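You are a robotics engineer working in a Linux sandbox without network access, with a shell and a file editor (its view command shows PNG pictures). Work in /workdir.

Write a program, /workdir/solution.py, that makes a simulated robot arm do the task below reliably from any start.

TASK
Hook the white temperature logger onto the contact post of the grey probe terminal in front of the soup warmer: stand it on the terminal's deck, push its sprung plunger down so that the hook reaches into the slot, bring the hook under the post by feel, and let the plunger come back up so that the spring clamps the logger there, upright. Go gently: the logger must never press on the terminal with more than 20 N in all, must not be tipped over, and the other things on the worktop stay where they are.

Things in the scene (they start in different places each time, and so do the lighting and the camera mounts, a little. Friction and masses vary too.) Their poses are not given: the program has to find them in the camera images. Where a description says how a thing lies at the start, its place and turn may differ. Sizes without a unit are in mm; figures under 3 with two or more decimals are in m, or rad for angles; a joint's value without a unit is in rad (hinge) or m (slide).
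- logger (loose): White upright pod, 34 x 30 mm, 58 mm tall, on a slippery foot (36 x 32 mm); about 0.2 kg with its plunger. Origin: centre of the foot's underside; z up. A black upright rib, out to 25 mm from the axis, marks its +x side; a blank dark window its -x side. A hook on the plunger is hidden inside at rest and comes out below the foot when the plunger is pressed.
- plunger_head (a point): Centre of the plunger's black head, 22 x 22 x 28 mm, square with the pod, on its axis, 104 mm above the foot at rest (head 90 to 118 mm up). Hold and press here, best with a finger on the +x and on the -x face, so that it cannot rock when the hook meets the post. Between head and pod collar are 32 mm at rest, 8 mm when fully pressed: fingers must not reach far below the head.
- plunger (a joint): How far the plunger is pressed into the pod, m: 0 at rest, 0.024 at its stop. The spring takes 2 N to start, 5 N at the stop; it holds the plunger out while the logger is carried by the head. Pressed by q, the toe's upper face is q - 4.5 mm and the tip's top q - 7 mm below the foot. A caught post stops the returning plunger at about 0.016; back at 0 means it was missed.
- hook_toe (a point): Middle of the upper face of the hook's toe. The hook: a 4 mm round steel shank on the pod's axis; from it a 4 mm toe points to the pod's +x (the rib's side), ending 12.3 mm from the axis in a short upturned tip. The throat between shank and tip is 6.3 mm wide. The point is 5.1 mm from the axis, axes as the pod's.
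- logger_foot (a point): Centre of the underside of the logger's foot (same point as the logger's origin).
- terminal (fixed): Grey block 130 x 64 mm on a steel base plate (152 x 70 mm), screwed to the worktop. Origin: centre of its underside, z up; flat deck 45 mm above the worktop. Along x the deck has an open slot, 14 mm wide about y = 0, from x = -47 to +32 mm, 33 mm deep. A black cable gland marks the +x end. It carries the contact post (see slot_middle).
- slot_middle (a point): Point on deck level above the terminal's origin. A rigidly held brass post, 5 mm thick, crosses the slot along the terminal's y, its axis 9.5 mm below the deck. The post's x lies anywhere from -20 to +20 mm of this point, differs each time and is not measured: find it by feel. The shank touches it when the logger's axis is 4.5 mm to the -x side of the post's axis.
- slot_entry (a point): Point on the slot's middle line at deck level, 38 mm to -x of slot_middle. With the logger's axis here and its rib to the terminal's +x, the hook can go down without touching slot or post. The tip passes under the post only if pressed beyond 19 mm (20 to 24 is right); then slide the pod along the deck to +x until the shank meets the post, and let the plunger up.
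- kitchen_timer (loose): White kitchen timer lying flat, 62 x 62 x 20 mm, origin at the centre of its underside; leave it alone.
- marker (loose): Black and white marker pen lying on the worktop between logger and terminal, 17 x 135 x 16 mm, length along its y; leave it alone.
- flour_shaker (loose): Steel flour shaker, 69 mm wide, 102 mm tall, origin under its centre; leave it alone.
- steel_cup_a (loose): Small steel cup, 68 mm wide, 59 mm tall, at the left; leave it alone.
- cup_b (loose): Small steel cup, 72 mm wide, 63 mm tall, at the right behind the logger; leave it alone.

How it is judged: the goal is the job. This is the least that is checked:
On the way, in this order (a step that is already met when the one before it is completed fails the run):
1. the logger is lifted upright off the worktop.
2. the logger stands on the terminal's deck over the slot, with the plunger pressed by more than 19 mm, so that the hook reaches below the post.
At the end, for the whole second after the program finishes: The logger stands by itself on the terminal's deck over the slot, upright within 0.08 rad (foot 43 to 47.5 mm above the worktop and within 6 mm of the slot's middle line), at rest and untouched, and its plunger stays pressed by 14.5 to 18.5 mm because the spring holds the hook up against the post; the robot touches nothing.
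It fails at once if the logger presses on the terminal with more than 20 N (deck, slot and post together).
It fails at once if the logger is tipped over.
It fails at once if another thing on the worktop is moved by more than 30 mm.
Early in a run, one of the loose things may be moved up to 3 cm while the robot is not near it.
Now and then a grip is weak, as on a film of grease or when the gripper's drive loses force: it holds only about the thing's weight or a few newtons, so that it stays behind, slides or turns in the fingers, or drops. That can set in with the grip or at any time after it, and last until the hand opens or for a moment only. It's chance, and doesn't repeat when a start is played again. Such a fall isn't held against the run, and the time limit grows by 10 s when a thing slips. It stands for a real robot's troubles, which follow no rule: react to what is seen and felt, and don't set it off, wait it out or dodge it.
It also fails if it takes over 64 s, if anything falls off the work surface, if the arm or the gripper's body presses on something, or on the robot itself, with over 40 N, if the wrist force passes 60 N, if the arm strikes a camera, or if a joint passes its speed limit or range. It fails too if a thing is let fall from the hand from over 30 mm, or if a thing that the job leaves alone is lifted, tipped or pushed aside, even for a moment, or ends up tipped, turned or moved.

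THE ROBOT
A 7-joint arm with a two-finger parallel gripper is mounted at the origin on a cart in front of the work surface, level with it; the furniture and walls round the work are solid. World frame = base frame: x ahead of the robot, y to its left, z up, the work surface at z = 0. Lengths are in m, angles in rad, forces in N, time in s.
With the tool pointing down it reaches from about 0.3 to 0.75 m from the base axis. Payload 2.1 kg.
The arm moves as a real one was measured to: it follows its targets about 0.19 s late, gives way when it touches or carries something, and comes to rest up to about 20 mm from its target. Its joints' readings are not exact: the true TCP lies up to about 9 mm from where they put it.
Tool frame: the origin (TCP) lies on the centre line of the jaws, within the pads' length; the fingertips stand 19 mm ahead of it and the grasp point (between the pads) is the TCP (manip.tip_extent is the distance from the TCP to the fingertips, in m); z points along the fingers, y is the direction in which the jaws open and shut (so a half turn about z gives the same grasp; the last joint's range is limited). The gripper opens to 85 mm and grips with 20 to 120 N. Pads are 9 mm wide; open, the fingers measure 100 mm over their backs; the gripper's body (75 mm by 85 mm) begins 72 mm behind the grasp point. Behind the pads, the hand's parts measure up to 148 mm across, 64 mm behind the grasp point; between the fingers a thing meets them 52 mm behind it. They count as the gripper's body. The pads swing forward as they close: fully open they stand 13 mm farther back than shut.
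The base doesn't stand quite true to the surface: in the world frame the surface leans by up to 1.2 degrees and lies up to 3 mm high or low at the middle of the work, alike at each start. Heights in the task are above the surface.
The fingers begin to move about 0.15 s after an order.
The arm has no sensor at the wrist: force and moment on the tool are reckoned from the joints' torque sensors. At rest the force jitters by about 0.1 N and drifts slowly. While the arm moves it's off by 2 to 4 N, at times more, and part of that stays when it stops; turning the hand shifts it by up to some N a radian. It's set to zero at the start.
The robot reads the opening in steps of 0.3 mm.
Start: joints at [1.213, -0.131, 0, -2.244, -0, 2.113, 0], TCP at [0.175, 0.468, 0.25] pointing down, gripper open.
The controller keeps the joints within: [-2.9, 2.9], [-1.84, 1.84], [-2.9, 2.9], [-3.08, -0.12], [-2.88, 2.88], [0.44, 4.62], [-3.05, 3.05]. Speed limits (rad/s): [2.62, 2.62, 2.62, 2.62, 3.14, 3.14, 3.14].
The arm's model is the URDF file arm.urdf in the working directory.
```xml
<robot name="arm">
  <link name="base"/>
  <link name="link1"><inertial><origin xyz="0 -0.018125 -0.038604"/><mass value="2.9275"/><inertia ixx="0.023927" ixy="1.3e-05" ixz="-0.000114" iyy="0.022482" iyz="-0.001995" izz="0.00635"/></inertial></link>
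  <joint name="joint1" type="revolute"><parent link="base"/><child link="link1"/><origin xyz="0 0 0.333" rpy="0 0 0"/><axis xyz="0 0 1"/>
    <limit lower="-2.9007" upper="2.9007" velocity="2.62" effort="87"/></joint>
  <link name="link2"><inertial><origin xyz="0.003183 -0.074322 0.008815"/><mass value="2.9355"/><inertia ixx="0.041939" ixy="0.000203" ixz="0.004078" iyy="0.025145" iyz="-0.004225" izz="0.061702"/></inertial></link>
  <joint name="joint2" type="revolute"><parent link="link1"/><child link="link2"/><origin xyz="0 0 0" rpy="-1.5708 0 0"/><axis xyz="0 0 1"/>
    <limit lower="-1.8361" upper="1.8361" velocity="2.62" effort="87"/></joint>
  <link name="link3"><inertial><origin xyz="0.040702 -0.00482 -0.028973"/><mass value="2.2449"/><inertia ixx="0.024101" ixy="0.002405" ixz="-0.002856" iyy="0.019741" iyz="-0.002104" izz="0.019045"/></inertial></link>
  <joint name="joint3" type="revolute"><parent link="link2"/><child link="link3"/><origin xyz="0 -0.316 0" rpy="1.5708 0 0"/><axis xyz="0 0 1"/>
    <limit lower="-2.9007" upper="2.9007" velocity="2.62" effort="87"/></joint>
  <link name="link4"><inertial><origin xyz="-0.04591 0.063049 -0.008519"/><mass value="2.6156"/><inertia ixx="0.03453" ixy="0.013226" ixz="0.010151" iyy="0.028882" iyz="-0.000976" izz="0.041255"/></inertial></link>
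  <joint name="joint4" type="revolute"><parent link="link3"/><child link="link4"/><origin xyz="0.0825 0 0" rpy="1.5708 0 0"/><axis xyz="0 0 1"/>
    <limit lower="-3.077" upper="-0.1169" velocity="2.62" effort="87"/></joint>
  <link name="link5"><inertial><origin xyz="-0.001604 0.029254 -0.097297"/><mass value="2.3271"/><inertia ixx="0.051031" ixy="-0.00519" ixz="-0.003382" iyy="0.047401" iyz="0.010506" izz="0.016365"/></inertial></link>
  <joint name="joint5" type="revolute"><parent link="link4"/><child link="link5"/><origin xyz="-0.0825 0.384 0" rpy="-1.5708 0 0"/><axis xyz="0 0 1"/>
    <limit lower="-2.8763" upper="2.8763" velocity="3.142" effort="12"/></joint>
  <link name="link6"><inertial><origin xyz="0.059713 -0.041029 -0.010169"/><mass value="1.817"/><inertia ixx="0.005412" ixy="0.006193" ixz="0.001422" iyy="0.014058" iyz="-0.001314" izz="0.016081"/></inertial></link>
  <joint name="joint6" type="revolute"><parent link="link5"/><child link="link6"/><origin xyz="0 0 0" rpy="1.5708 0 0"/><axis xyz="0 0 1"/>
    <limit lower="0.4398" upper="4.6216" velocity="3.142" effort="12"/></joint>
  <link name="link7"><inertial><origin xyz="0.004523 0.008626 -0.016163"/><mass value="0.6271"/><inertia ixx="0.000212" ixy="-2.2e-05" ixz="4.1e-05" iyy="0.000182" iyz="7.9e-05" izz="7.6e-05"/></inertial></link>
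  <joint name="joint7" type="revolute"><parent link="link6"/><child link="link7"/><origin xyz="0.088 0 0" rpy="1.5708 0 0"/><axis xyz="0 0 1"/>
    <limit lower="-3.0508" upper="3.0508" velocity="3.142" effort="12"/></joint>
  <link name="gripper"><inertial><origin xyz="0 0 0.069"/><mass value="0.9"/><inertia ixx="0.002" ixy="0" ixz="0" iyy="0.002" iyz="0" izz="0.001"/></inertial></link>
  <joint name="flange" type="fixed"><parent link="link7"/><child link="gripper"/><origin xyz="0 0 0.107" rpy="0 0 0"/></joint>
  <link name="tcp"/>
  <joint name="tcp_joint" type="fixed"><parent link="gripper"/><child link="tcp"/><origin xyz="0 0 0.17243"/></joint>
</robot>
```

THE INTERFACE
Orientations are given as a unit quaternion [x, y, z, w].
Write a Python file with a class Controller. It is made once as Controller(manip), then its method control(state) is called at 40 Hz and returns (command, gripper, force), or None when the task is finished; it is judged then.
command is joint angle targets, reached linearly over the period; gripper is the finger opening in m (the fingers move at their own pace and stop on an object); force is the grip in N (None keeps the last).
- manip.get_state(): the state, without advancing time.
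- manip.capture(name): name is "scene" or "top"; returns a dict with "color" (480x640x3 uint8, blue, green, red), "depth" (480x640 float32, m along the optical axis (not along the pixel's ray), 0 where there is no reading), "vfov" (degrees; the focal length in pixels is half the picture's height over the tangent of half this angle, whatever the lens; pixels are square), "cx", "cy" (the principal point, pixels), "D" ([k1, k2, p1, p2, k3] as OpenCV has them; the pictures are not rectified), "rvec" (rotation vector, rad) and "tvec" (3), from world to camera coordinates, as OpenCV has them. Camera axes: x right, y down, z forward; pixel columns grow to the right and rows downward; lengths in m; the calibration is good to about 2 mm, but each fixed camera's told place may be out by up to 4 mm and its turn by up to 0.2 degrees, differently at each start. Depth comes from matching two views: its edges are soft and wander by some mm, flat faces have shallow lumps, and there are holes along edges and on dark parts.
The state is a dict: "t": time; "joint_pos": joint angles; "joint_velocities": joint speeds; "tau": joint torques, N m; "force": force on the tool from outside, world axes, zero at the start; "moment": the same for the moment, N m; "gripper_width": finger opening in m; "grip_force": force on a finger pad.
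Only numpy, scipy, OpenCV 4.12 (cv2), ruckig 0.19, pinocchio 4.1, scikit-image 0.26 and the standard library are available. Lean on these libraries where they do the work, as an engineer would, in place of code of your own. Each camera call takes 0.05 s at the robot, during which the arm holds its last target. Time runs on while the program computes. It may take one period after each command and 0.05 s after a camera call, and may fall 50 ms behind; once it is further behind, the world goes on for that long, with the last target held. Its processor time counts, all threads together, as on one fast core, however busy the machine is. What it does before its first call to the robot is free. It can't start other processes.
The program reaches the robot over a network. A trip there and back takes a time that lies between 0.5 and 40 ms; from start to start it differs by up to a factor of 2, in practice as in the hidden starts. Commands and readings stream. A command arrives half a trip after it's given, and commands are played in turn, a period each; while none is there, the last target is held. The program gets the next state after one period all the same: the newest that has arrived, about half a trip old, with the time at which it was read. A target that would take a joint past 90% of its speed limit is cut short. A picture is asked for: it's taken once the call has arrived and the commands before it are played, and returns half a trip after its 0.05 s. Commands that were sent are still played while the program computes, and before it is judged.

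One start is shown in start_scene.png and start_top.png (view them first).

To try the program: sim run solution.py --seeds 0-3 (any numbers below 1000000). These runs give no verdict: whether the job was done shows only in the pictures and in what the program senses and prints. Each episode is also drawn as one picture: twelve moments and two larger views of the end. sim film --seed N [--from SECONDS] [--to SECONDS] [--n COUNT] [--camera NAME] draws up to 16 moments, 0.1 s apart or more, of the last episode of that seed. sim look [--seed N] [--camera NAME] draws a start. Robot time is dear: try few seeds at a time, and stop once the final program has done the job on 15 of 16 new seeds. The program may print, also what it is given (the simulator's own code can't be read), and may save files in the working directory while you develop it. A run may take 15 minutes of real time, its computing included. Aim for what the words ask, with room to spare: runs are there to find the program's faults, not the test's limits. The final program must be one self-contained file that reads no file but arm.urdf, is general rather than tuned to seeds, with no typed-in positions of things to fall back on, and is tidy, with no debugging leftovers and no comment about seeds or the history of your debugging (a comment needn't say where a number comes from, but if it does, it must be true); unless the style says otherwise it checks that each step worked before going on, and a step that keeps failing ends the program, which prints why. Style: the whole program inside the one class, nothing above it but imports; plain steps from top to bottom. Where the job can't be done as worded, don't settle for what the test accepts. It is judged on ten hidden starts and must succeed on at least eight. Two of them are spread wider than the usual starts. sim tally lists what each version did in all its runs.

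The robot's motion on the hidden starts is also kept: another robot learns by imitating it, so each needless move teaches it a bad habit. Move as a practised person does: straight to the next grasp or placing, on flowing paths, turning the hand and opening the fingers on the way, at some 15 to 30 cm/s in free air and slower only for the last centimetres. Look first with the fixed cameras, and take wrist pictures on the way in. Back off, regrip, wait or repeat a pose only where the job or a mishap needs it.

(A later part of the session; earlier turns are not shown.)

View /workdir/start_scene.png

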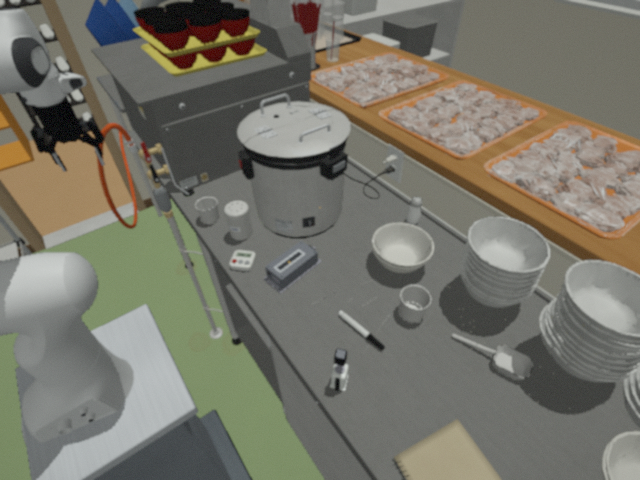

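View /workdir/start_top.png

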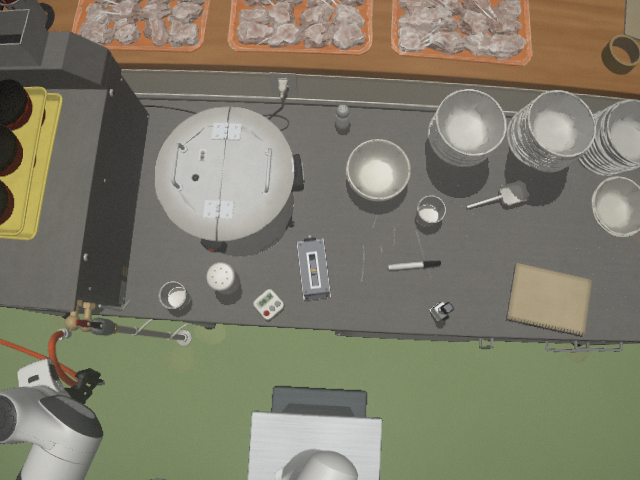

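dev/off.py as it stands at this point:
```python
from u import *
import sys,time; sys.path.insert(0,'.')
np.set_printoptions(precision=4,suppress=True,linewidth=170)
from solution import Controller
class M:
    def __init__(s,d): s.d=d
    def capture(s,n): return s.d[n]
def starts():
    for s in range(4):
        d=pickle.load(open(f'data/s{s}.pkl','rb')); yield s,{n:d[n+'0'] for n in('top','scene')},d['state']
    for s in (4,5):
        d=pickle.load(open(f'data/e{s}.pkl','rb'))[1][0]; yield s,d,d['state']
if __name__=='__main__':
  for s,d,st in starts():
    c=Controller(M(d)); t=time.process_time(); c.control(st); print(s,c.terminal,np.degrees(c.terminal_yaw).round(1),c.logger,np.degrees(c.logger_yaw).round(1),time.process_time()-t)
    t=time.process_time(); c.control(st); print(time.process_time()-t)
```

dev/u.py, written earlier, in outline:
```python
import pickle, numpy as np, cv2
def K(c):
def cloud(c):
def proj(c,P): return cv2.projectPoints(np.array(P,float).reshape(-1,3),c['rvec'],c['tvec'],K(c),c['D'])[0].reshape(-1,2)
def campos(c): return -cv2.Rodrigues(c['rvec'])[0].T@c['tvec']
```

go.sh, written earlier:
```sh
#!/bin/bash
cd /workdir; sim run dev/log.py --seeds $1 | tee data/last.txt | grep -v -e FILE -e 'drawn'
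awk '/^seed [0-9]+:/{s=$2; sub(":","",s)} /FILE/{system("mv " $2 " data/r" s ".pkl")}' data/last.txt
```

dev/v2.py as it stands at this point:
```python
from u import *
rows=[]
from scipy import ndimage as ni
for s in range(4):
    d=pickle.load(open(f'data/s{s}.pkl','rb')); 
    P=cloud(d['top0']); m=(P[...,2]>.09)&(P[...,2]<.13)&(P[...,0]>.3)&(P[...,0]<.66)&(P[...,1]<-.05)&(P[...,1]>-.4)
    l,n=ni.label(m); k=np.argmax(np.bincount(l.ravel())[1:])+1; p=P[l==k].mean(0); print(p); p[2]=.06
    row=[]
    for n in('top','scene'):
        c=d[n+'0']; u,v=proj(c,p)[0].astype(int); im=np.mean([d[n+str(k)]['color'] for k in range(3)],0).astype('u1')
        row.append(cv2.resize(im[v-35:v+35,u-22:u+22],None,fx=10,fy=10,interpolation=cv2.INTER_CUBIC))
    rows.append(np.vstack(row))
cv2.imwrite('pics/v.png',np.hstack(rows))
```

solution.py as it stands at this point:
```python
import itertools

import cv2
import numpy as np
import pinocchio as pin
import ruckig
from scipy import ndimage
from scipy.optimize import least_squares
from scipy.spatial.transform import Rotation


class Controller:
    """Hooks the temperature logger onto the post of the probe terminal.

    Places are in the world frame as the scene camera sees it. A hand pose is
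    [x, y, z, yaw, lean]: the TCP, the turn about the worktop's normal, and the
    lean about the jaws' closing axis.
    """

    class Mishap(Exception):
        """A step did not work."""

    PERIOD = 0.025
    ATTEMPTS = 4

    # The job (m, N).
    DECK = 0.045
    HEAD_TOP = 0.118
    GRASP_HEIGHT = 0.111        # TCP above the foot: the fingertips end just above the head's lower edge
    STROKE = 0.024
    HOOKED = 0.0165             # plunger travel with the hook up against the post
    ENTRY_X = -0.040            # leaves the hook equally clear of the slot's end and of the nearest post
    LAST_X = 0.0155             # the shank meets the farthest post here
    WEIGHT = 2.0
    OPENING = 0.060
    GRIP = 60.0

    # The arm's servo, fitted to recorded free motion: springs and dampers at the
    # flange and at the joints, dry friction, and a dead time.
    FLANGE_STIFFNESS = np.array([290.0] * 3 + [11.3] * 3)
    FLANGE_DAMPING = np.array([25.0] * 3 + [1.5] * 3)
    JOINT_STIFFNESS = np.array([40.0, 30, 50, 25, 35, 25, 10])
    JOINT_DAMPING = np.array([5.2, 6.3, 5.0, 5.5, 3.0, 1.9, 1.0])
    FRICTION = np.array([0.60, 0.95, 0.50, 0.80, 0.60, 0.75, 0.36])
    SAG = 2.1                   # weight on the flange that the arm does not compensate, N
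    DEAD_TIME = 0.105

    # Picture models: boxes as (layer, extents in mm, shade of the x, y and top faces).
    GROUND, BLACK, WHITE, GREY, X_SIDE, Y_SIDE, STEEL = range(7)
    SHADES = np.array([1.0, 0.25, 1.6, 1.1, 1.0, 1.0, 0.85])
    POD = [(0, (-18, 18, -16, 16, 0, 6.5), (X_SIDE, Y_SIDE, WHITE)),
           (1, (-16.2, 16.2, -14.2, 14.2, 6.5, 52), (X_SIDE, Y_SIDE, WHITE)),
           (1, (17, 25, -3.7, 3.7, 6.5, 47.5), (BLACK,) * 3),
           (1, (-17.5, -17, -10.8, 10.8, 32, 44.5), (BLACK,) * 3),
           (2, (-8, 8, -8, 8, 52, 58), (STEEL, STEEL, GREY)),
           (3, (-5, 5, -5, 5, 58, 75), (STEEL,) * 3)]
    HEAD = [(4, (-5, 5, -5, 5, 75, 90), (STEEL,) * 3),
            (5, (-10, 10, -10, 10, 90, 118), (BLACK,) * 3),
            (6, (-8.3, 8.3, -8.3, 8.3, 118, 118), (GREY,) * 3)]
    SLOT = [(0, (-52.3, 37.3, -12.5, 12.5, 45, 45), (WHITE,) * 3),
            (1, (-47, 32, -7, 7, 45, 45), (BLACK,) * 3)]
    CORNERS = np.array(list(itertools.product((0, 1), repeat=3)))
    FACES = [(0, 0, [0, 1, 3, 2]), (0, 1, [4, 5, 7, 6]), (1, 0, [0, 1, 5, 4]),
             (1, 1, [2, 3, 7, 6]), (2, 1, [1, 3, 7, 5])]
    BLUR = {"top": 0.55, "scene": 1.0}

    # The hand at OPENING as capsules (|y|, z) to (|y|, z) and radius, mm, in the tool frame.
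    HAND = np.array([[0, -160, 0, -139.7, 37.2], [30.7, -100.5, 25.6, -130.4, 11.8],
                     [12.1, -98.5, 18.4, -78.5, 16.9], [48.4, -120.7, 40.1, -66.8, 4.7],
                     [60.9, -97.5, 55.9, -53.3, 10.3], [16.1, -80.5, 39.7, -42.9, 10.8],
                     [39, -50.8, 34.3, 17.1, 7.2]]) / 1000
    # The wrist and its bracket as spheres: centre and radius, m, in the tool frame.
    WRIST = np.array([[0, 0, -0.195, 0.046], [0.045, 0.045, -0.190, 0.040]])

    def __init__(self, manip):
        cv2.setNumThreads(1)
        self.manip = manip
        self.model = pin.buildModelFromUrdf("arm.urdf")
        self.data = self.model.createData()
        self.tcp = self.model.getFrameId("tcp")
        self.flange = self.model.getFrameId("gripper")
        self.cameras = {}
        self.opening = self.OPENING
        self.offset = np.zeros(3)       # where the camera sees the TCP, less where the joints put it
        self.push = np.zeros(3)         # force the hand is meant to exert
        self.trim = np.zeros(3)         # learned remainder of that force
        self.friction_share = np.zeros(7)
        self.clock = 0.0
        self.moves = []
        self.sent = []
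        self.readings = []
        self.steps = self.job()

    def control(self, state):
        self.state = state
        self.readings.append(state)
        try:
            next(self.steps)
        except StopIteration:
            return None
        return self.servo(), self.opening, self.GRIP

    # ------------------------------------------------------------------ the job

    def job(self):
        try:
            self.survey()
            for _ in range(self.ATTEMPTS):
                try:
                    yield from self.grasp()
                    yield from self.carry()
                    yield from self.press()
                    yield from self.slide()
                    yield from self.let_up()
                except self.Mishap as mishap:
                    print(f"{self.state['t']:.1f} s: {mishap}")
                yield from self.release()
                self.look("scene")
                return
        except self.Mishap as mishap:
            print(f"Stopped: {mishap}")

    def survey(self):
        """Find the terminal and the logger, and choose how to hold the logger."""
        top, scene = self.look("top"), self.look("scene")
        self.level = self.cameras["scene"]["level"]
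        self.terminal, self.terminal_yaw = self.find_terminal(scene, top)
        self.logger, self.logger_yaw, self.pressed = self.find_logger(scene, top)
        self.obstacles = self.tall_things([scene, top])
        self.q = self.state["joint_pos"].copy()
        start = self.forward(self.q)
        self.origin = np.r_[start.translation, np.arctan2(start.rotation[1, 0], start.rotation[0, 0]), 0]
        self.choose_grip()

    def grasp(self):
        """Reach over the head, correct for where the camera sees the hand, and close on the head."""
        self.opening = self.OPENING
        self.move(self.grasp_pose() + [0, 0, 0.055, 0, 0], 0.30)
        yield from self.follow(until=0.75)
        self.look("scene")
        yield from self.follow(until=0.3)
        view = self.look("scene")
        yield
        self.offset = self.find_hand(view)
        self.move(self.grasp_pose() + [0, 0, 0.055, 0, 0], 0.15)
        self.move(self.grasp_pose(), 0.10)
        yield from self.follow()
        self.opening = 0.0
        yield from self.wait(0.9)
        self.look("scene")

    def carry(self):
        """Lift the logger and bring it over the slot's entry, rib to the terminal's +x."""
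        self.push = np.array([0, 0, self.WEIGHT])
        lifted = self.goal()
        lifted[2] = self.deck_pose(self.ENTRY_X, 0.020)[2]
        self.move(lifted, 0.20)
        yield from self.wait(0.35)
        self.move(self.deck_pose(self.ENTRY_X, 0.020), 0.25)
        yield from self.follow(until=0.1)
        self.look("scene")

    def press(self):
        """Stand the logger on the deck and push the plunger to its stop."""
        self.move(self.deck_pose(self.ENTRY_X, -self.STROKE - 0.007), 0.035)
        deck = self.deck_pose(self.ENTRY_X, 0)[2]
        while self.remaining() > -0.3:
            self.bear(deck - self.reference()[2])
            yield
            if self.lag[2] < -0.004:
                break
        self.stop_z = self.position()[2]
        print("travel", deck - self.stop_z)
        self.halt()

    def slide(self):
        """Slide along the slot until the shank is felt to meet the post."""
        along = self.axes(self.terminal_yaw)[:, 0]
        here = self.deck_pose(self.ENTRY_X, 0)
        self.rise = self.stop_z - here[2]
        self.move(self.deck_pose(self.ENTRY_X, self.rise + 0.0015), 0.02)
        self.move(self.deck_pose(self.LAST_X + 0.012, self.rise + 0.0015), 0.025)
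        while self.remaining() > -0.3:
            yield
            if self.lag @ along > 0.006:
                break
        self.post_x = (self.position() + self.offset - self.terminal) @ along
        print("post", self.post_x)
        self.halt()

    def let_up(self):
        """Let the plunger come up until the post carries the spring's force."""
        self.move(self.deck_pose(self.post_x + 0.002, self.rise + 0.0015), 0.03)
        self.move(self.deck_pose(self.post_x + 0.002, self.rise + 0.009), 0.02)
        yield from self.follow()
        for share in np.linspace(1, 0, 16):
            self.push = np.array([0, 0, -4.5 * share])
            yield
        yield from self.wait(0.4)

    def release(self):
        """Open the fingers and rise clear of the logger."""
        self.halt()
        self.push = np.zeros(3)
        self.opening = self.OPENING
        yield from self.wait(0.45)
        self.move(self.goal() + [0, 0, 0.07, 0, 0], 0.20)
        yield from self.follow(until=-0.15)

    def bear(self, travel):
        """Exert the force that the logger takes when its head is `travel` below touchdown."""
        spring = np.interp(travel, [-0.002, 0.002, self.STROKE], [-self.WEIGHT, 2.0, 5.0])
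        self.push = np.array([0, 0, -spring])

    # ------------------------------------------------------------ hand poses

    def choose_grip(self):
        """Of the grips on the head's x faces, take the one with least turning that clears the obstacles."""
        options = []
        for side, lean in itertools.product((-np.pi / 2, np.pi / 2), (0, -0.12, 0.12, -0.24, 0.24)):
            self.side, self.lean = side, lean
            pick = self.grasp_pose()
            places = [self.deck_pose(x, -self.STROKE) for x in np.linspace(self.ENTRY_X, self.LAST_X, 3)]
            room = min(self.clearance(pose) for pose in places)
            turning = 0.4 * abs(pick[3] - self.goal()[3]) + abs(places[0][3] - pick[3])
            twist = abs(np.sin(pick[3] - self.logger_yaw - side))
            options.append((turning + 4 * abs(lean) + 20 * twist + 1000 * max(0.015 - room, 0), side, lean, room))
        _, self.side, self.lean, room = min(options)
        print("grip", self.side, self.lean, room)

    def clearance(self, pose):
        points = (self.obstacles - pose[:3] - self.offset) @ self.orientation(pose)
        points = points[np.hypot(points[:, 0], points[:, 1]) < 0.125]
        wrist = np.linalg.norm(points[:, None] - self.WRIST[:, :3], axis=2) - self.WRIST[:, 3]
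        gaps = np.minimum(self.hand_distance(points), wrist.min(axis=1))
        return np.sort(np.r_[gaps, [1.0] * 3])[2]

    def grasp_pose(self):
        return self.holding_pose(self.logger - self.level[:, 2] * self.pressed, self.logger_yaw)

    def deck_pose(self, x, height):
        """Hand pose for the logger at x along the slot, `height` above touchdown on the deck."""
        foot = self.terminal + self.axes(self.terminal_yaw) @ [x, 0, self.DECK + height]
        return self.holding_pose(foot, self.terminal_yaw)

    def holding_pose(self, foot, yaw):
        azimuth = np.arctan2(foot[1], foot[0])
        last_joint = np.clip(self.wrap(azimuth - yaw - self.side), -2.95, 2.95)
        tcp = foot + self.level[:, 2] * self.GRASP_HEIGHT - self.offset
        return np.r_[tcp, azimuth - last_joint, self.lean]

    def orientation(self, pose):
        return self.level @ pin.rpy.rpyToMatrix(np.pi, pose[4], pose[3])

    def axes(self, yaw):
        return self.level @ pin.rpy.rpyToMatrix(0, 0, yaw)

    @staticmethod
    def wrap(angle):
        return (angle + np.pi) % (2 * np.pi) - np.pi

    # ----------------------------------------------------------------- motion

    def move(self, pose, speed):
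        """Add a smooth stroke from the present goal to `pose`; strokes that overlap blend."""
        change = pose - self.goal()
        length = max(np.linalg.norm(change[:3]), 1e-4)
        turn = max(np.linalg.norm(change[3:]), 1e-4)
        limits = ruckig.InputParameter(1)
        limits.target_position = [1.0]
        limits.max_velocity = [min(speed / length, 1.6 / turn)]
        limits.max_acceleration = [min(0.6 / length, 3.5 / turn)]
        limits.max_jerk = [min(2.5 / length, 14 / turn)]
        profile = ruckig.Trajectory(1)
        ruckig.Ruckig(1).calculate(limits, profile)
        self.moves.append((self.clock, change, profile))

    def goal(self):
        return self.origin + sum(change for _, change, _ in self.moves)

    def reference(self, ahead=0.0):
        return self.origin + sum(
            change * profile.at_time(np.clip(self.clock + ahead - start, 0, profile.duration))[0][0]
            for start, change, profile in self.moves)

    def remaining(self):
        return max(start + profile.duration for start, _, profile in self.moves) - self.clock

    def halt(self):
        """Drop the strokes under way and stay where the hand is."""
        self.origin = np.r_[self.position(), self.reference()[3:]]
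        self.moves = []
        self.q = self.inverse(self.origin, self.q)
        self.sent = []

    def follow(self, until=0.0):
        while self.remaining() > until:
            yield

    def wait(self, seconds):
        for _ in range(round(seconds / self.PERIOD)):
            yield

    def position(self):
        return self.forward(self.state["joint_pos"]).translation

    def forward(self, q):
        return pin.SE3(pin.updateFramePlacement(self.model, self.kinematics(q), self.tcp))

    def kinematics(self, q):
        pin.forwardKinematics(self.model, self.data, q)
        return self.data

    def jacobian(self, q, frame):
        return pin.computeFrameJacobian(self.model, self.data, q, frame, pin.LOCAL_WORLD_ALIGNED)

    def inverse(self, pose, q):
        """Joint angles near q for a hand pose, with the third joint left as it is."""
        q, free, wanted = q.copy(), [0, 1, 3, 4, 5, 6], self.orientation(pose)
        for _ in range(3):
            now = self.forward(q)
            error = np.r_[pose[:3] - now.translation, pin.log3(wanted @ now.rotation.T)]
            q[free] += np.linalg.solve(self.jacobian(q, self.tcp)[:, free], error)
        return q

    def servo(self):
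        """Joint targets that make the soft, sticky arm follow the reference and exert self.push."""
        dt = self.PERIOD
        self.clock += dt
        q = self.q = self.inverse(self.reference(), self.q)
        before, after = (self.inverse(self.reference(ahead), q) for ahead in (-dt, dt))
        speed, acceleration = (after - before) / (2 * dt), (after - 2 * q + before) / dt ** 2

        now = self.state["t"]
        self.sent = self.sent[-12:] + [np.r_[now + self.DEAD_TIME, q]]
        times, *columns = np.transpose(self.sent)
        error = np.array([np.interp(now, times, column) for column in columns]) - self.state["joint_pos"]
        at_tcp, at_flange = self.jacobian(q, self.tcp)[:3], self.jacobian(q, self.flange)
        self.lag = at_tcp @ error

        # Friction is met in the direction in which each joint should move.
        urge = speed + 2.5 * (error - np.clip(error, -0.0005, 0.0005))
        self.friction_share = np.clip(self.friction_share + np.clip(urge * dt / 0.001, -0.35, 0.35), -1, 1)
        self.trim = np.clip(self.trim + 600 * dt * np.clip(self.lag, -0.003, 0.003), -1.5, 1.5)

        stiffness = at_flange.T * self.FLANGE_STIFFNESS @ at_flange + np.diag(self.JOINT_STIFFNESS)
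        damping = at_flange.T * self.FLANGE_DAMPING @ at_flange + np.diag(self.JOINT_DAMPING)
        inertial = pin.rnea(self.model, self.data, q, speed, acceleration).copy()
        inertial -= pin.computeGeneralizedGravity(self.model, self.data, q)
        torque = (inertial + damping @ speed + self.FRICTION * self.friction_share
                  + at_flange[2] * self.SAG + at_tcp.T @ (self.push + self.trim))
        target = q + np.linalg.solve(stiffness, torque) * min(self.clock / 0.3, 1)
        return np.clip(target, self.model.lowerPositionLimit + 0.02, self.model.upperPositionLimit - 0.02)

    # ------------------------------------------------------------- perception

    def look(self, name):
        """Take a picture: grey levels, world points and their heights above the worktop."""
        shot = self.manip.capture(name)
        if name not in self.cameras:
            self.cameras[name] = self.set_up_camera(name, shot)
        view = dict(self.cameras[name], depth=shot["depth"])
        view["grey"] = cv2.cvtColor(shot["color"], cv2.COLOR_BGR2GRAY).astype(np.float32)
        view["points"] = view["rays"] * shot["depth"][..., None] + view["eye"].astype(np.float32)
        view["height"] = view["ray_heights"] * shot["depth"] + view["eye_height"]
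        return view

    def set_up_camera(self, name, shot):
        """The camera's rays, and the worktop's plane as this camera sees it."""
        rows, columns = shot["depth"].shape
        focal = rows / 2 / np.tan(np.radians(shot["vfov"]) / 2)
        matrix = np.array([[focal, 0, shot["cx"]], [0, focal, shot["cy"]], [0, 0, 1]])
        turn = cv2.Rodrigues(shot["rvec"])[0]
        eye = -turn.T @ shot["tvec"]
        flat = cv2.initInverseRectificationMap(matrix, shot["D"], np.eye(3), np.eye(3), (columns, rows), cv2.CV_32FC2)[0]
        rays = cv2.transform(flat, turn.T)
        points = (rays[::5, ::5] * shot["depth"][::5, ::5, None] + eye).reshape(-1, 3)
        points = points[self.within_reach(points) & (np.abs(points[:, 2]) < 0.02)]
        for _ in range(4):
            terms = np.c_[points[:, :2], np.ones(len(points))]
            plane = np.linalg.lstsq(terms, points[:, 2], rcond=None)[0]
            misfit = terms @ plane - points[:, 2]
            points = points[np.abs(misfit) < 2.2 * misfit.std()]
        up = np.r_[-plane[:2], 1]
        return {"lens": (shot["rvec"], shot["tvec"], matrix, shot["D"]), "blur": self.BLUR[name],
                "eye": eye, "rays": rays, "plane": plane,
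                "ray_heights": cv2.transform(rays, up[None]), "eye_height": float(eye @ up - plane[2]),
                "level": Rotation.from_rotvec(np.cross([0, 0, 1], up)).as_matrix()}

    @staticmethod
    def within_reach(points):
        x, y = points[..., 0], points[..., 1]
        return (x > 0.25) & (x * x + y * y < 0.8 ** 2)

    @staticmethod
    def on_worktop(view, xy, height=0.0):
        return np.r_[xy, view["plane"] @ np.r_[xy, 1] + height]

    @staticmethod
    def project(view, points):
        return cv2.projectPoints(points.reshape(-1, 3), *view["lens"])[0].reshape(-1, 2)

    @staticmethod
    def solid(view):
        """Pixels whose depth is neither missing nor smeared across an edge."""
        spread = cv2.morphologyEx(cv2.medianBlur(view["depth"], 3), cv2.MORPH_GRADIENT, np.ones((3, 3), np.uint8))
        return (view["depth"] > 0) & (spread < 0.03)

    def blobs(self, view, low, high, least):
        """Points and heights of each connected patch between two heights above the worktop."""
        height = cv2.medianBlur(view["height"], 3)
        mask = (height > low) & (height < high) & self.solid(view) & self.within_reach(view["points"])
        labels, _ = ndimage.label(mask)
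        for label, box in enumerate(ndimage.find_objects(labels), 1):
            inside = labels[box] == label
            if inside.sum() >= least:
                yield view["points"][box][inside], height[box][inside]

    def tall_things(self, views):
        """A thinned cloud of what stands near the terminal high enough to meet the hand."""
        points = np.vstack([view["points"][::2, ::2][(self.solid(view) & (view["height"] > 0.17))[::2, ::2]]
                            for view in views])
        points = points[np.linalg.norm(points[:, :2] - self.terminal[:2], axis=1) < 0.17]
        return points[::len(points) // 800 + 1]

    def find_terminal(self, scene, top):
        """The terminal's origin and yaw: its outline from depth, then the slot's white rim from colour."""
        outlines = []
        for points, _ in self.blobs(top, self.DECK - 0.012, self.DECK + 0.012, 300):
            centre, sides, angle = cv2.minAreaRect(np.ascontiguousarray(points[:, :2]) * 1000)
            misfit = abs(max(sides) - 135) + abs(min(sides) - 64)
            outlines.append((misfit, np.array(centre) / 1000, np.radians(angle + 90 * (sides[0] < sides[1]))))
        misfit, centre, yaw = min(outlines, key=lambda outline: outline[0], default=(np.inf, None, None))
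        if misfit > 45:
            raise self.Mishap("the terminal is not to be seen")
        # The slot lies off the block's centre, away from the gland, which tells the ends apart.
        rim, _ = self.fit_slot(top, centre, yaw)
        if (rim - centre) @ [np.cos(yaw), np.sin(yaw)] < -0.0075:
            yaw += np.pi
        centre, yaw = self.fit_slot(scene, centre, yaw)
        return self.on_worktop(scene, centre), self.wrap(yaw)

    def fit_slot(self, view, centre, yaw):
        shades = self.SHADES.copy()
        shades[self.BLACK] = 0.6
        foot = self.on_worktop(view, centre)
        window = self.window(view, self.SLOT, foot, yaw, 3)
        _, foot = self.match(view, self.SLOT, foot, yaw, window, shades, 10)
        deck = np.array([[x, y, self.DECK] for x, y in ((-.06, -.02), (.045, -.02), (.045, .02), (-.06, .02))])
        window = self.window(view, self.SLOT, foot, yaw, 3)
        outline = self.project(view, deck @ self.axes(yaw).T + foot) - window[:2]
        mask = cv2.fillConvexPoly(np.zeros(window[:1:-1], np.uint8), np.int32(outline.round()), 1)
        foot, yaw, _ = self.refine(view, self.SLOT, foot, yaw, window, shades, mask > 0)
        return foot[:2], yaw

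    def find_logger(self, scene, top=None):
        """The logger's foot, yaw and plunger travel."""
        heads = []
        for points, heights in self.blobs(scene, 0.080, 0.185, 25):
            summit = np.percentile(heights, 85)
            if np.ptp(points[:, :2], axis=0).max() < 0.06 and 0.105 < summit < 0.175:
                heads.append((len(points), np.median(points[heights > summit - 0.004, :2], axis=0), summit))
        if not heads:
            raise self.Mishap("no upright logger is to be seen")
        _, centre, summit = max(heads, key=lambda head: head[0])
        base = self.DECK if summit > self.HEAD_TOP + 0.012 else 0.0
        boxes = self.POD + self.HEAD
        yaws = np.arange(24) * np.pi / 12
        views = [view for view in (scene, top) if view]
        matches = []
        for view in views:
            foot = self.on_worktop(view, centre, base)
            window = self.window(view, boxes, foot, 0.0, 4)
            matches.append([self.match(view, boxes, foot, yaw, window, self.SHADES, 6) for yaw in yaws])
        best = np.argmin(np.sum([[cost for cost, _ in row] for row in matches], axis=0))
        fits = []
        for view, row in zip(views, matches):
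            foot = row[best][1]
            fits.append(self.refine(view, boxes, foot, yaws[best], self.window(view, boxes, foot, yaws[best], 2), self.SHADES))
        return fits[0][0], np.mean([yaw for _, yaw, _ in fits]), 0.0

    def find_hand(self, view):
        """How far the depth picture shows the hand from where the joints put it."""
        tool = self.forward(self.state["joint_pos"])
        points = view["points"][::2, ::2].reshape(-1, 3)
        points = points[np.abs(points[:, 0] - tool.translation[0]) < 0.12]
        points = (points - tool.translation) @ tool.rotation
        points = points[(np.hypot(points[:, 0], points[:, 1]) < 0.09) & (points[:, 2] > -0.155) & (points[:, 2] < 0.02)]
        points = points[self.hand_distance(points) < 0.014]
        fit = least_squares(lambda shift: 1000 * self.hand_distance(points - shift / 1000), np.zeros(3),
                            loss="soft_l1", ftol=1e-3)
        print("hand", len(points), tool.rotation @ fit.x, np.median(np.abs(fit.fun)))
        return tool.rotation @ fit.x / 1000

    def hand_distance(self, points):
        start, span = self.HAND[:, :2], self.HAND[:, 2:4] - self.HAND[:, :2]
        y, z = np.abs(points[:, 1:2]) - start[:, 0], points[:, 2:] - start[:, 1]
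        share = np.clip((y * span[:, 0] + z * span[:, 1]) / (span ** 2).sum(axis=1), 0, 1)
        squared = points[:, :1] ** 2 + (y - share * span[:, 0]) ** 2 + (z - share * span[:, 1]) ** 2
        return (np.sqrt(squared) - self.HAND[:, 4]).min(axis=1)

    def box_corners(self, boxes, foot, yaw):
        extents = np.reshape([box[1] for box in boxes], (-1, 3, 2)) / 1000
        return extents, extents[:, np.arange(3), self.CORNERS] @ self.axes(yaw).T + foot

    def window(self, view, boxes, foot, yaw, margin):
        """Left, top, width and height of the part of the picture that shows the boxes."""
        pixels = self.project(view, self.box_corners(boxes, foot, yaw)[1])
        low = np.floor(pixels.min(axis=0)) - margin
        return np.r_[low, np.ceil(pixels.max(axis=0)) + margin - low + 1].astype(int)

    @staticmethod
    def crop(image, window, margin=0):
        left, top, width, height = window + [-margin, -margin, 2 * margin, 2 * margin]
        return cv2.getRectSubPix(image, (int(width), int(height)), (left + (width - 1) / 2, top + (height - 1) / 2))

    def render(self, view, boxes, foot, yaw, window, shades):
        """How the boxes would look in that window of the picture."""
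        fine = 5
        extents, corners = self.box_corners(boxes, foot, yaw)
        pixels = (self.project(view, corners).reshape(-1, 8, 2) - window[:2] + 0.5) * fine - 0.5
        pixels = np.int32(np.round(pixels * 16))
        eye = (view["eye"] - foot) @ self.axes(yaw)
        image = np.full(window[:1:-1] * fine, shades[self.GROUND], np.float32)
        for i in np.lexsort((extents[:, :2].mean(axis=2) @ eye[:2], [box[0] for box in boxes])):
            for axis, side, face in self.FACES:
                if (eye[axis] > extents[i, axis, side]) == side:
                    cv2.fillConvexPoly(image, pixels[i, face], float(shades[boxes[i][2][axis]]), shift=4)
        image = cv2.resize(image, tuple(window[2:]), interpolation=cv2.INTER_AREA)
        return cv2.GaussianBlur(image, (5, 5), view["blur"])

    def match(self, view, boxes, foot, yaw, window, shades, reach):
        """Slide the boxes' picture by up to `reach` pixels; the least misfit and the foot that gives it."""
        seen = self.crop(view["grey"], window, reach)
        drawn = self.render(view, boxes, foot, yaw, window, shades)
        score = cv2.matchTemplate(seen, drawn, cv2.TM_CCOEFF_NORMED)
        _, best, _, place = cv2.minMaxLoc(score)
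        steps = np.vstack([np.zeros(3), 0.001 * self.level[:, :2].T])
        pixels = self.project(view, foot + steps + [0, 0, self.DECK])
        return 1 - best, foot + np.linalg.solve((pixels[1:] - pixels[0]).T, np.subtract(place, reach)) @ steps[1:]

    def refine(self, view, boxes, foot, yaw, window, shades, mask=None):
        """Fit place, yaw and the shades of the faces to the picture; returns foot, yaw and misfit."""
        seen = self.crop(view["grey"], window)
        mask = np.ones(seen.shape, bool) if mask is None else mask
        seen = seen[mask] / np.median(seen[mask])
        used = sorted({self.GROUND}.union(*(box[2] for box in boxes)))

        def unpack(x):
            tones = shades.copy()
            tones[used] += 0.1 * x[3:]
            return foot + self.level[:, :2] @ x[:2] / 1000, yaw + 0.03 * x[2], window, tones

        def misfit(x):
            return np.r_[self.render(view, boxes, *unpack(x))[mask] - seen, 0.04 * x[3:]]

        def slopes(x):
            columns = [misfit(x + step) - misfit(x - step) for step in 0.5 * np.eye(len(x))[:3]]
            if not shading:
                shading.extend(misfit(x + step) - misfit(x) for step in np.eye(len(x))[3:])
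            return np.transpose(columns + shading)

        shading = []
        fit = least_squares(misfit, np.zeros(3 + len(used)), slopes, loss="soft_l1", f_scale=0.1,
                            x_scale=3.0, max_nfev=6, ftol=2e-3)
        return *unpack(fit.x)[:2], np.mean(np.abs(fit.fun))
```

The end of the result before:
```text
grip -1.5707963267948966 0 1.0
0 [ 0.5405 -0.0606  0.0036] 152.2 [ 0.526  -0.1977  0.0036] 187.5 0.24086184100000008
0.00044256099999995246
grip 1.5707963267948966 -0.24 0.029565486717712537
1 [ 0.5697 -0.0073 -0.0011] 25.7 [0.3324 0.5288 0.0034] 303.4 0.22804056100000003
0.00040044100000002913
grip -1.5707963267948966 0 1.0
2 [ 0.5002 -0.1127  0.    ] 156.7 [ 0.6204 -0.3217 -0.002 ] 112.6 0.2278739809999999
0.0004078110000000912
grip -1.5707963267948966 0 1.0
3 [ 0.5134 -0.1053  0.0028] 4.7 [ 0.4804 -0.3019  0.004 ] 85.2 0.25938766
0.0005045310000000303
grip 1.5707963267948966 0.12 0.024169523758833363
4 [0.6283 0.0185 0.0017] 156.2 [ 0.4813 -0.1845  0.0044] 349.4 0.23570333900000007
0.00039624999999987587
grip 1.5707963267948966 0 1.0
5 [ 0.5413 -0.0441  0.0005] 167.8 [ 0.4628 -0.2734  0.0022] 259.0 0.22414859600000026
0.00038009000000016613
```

```bash
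cd /workdir; python3 - <<'E'
s=open('solution.py').read()
s=s.replace("np.sin(yaw)] < -0.0075","np.sin(yaw)] > 0.0075")
a=s.index("        heads = []"); b=s.index("    def find_hand")
s=s[:a]+'''        views = [view for view in (scene, top) if view]
        guesses = []
        for points, heights in self.blobs(scene, 0.080, 0.185, 25):
            summit = np.percentile(heights, 85)
            if np.ptp(points[:, :2], axis=0).max() > 0.065 or not 0.105 < summit < 0.175:
                continue
            centre = np.median(points[heights > summit - 0.004, :2], axis=0)
            base = self.DECK if summit > self.HEAD_TOP + 0.012 else 0.0
            travel = self.HOOKED if base and summit < base + self.HEAD_TOP - self.HOOKED * 0.7 else 0.0
            boxes = self.logger_boxes(travel)
            feet = [self.on_worktop(view, centre, base) for view in views]
            windows = [self.window(view, boxes, foot, 0.0, 4) for view, foot in zip(views, feet)]
            for yaw in np.arange(24) * np.pi / 12:
                costs, places = zip(*(self.match(view, boxes, foot, yaw, window, self.SHADES, 6)
                                      for view, foot, window in zip(views, feet, windows)))
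                guesses.append((np.mean(costs), places, yaw, travel))
        cost, places, yaw, travel = min(guesses, key=lambda guess: guess[0], default=(1, None, None, None))
        print("logger", cost, len(guesses), travel)
        if cost > 0.7:
            raise self.Mishap("no upright logger is to be seen")
        boxes = self.logger_boxes(travel)
        fits = [self.refine(view, boxes, foot, yaw, self.window(view, boxes, foot, yaw, 2), self.SHADES)
                for view, foot in zip(views, places)]
        return fits[0][0], np.mean([fit[1] for fit in fits]), travel

    def logger_boxes(self, travel):
        sink = np.array([0, 0, 0, 0, 1000, 1000]) * travel
        return self.POD + [(layer, extents - sink, shades) for layer, extents, shades in self.HEAD]

'''+s[b:]
open('solution.py','w').write(s)
E
OPENBLAS_NUM_THREADS=1 python3 dev/off.py
cat > dev/pl.py <<'E'
from u import *
import sys
s=sys.argv[1]; L,C,D=pickle.load(open(f'data/r{s}.pkl','rb'))
t0,t1=(float(sys.argv[2]),float(sys.argv[3])) if len(sys.argv)>2 else (0,99)
print([(l['step'],round(l['t'],2)) for a,l in zip([{'step':''}]+L,L) if a['step']!=l['step']]); print('cpu',[(round(l['t'],2),round(l['cpu'],3)) for l in L if l['cpu']>.02],'gaps',[(round(a['t'],2),round(l['t']-a['t'],3)) for a,l in zip(L,L[1:]) if l['t']-a['t']>.04])
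L=[l for l in L if t0<=l['t']<=t1]; g=lambda k:np.array([l[k] for l in L]); t=g('t')
y=D['terminal_yaw']; R=D['level']@np.array([[np.cos(y),-np.sin(y),0],[np.sin(y),np.cos(y),0],[0,0,1]])
rel=(g('p')+g('off')-D['terminal'])@R*1e3-[0,0,156]
plot('pics/p.png',t,[('lag mm',g('lag')@R*1e3),('rel',rel.clip(-50,30)),('F',g('force')@R),('push+trim',(g('push')+g('trim'))@R),('qerr',(g('qr')-g('joint_pos')).clip(-.02,.02)),('share',g('share')),('speed, w, gf',np.c_[np.linalg.norm(np.gradient(g('p'),t,axis=0),axis=1)*100,g('gripper_width')*300,g('grip_force')/2])],H=190)
E
dev/go.sh 0; python3 dev/pl.py 0
```

View /workdir/pics/p.png

```text
logger 0.2148188352584839 48 0.0
grip 1.5707963267948966 0 1.0
0 [ 0.5538 -0.0676  0.0033] -27.8 [ 0.526  -0.1977  0.0036] 187.5 0.26323141499999997
0.00041851099999989927
logger 0.31008678674697876 48 0.0
grip -1.5707963267948966 0 0.024690101573134202
1 [ 0.5697 -0.0073 -0.0011] 25.7 [ 0.6287 -0.2369 -0.0023] 27.5 0.256221264
0.0003962410000000194
logger 0.23914816975593567 24 0.0
grip -1.5707963267948966 0 1.0
2 [ 0.5142 -0.1187 -0.0002] -23.4 [ 0.6204 -0.3217 -0.002 ] 112.6 0.22777103899999995
0.0004008810000000196
logger 0.1817460060119629 24 0.0
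grip -1.5707963267948966 0 1.0
3 [ 0.5134 -0.1053  0.0028] 4.7 [ 0.4804 -0.3019  0.004 ] 85.2 0.2283574209999999
0.0003797400000000728
logger 0.08920621871948242 24 0.0
grip 1.5707963267948966 -0.12 0.015124736472825397
4 [0.642  0.0124 0.0014] -23.8 [ 0.4813 -0.1845  0.0044] 349.4 0.21600964200000017
0.00041754999999987774
logger 0.2247447669506073 72 0.0
grip 1.5707963267948966 0 1.0
5 [ 0.5559 -0.0473  0.0003] -12.2 [ 0.4628 -0.2734  0.0022] 259.0 0.280173781
0.00039330999999998006
seed 0: ran (16.02 s, 0.18 s of it while the program computed)
  peaks (forces smoothed over 0.04 s; joint_speed as a share of its limit): {'wrist_N': 11.7, 'joint_speed': 0.47}
  printed:
    logger 0.2148188352584839 48 0.0
    grip 1.5707963267948966 0 1.0
    hand 297 [-6.74232815  8.77561722  3.6371768 ] 1.7689321364548551
    travel 0.002049104679185454
    post 0.01810398203276934
1 run
[('grasp', 0.0), ('carry', 5.28), ('press', 7.9), ('slide', 8.93), ('let_up', 11.71), ('release', 13.08)]
cpu [(0.0, 0.295)] gaps [(0.0, 0.317), (2.82, 0.083), (3.33, 0.083), (5.28, 0.092), (7.9, 0.083)]
```

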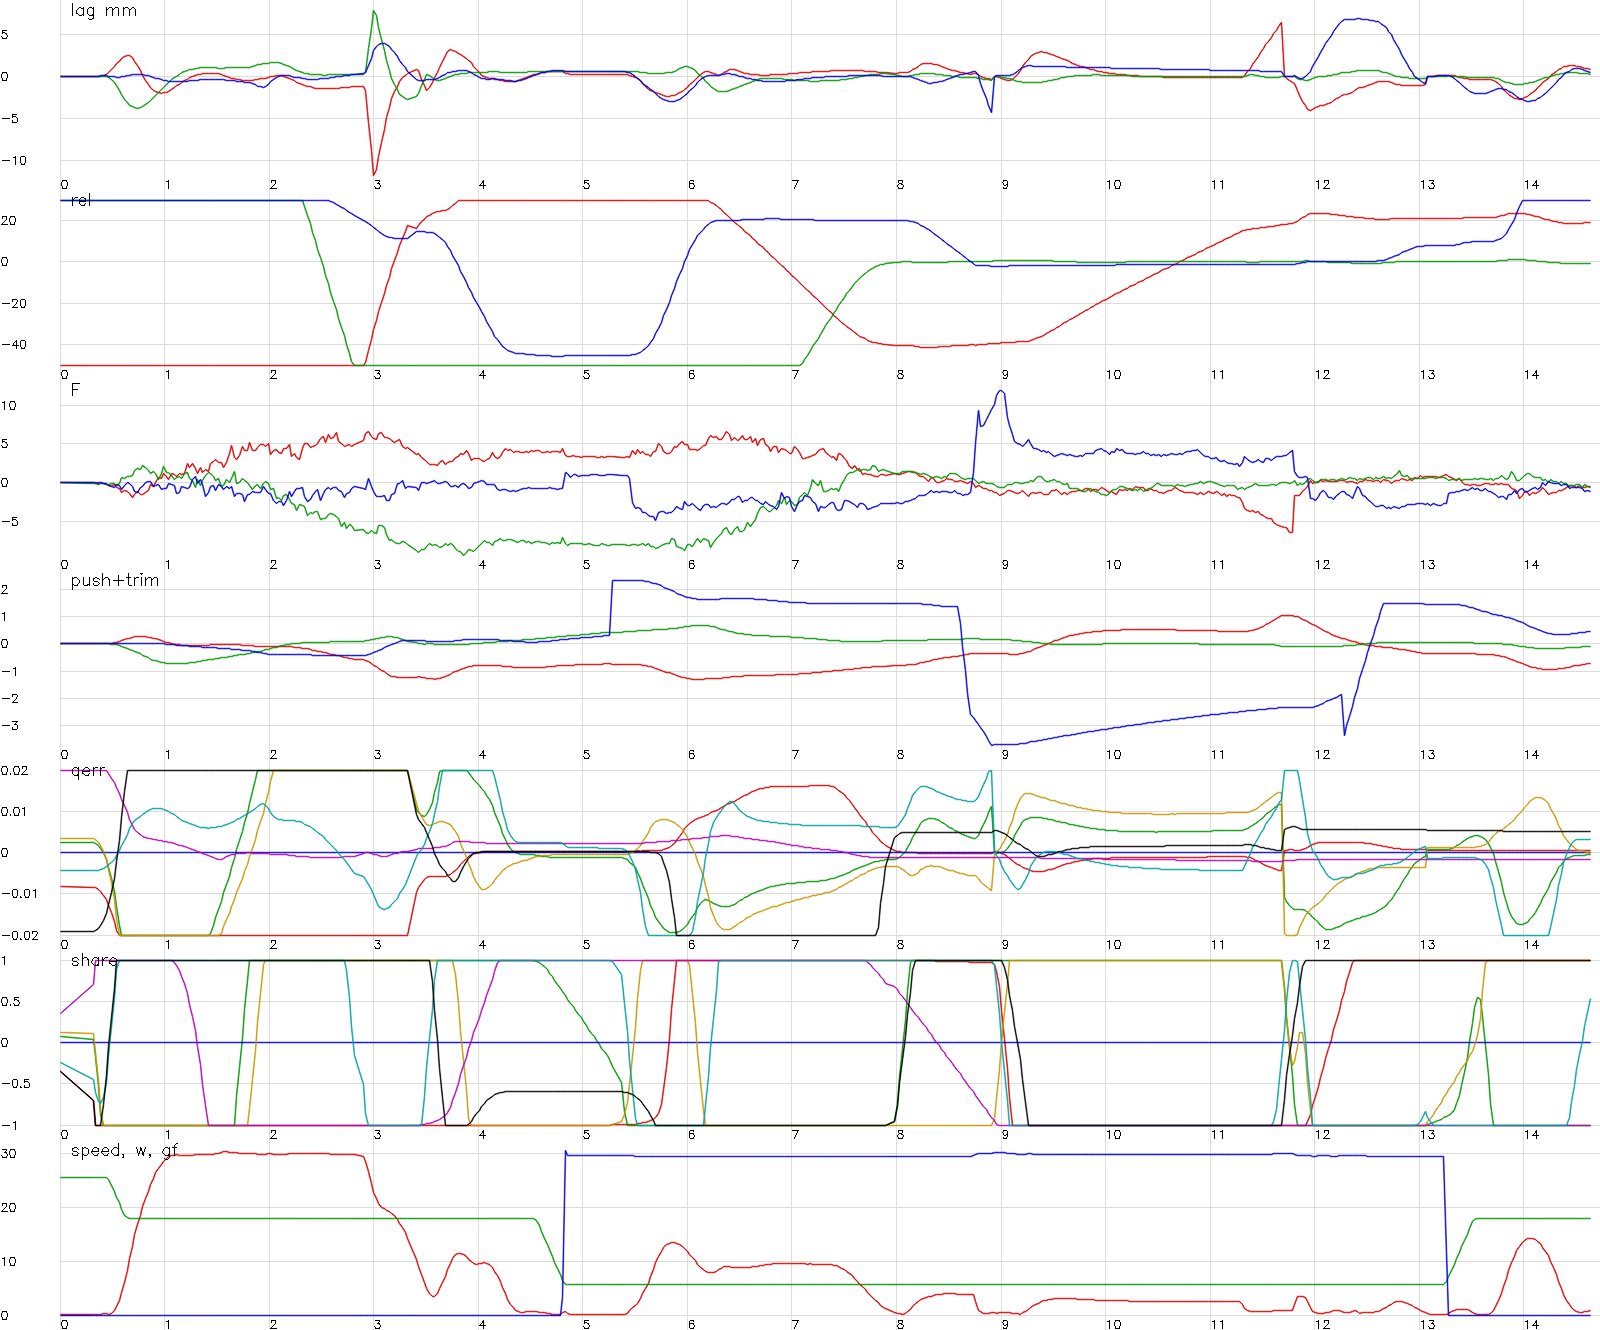

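```bash
cd /workdir; cat > dev/vc.py <<'E'
from u import *
import sys
rows=[]
for s in sys.argv[1:]:
    L,C,D=pickle.load(open(f'data/r{s}.pkl','rb')); row=[]
    for n,i,c in C[2:9]:
        l=L[min(i,len(L)-1)]; u,v=proj(c,l['p'])[0].astype(int); v=min(v,405)
        im=cv2.resize(c['color'][v-40:v+75,u-38:u+38],None,fx=4,fy=4,interpolation=cv2.INTER_CUBIC); cv2.putText(im,'%s %.1f'%(s,l['t']),(3,15),0,.5,(0,255,255))
        if len(sys.argv)==2:
            z=cloud(c)[v-40:v+75,u-38:u+38,2]; im=np.vstack([im,cv2.resize(cv2.applyColorMap(np.clip(np.nan_to_num(z/.2*255),0,255).astype('u1'),cv2.COLORMAP_TURBO),None,fx=4,fy=4,interpolation=0)])
        row.append(im)
    rows.append(np.hstack(row))
W=max(r.shape[1] for r in rows); cv2.imwrite('pics/v.png',np.vstack([np.pad(r,((0,0),(0,W-r.shape[1]),(0,0))) for r in rows]))
E
python3 dev/vc.py 0; grep drawn data/last.txt; ls -t pics | head -3
```

View /workdir/pics/v.png

```text
seed 0 drawn, picture: /workdir/pics/film_7_0.png
v.png
p.png
film_7_0.png
```

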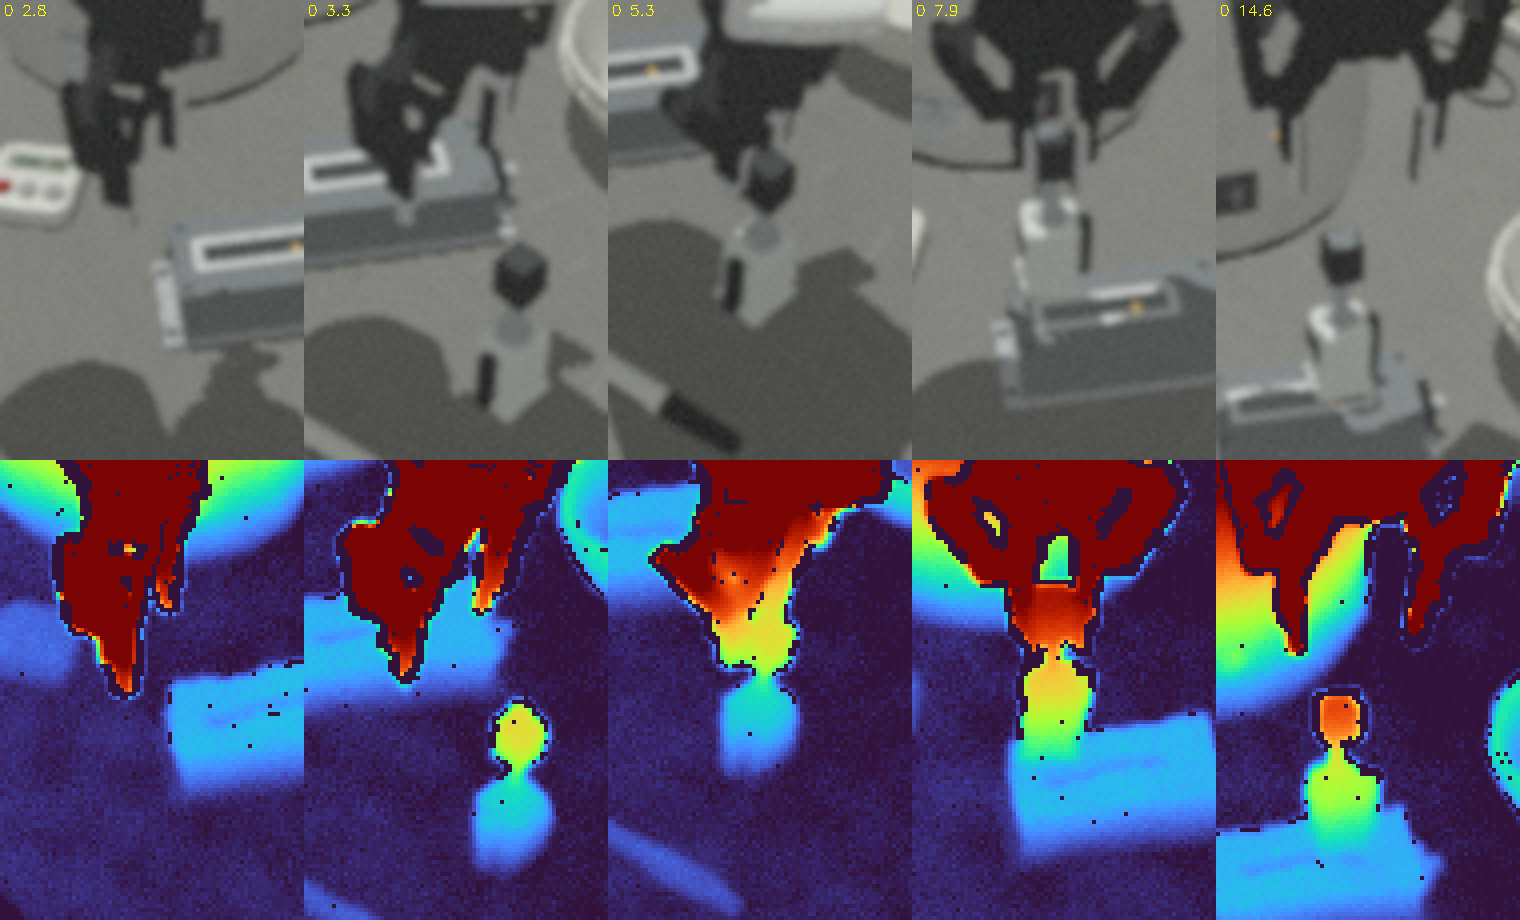

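```bash
cd /workdir; cat > dev/t1.py <<'E'
from off import *
from scipy.optimize import least_squares
L,C,D=pickle.load(open('data/r0.pkl','rb'))
m=M({n:c for n,i,c in C[:2]}); c=Controller(m); c.control(L[0]); t=np.array([l['t'] for l in L]); q=np.array([l['joint_pos'] for l in L])
for n,i,k in (C[2],C[3],C[-1]):
    m.d[n]=k; v=c.look(n); i=min(i,len(L)-1)
    for dt in (-.02,0,.01,.02,.04,.06):
        c.state={'joint_pos':np.array([np.interp(t[i]+dt,t,q[:,j]) for j in range(7)])}; print(t[i],dt,end=' '); c.find_hand(v)
def sdf(P,g):
    d=np.abs(P-[0,0,0])-[g[0]-g[3],g[1]-g[3],g[2]-g[3]]
    return np.linalg.norm(np.maximum(d,0),axis=1)+np.minimum(d.max(1),0)-g[3]
its=[]
for s,d,st in starts():
    c=Controller(M(d)); c.control(st); v=c.look('scene'); R=c.axes(c.logger_yaw)
    P=(v['points'].reshape(-1,3)-c.logger)@R*1e3; P=P[(np.hypot(P[:,0],P[:,1])<28)&(P[:,2]>10)&(P[:,2]<68)]; P=P[(P[:,0]<12)|(abs(P[:,1])>9)]; its.append((P,R))
g=least_squares(lambda g:np.concatenate([sdf(P,g) for P,R in its]),[17,15,56,5.],loss='soft_l1').x; print(g)
for P,R in its:
    r=least_squares(lambda x:sdf(P-x@R,g),np.zeros(3),loss='soft_l1'); print(len(P),r.x,np.median(abs(r.fun)),least_squares(lambda x:sdf(P-np.r_[x,0]@R,g),np.zeros(2),loss='soft_l1').x)
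E
OPENBLAS_NUM_THREADS=1 python3 dev/t1.py | grep -v -e ^grip -e ^logger
```

```text
2.8167 -0.02 hand 300 [ 0.5553 -5.4665  0.9991] 1.266045524896617
2.8167 0 hand 296 [-1.8799 -0.7008  1.9478] 1.208253199254309
2.8167 0.01 hand 294 [-3.1831  1.6725  2.3204] 1.2574273825875766
2.8167 0.02 hand 292 [-4.478   4.0688  2.6842] 1.2173977958823676
2.8167 0.04 hand 283 [-6.8872  8.7901  3.5835] 1.3274101668401765
2.8167 0.06 hand 255 [-8.9657 13.403   4.6057] 1.3825525800896106
3.325 -0.02 hand 301 [-1.2502 -1.8251  2.5826] 1.6486817030192027
3.325 0 hand 300 [-2.5393  0.5666  2.7638] 1.7250109807483653
3.325 0.01 hand 300 [-3.0936  1.5806  2.8979] 1.7604273799554795
3.325 0.02 hand 300 [-3.6088  2.6031  2.967 ] 1.761310447820843
3.325 0.04 hand 298 [-4.6734  4.5606  3.1468] 1.722119625439201
3.325 0.06 hand 300 [-5.6091  6.4778  3.4387] 1.799000091257762
14.6333 -0.02 hand 491 [-3.4507  1.6363  2.2421] 1.3164263404423027
14.6333 0 hand 492 [-3.516   1.6613  2.0537] 1.3266993864219185
14.6333 0.01 hand 492 [-3.516   1.6613  2.0537] 1.3266993864219185
14.6333 0.02 hand 492 [-3.516   1.6613  2.0537] 1.3266993864219185
14.6333 0.04 hand 492 [-3.516   1.6613  2.0537] 1.3266993864219185
14.6333 0.06 hand 492 [-3.516   1.6613  2.0537] 1.3266993864219185
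[18.0865 16.8821 58.1572 13.943 ]
237 [-2.1961  0.0204 -0.6798] 1.213336956993233 [-2.178   0.1263]
308 [0.1957 1.0882 0.1308] 1.1744623734441433 [0.1865 1.0636]
356 [-1.6504  0.4781 -0.5421] 1.0161763707254918 [-1.594   0.5987]
366 [0.7783 1.6313 0.8556] 0.9283966405387334 [0.643  1.4517]
328 [0.0902 0.7077 1.1978] 1.0184967434916645 [-0.0737  0.5389]
305 [0.5638 0.0935 0.2064] 0.9532156843767705 [0.5158 0.0466]
```

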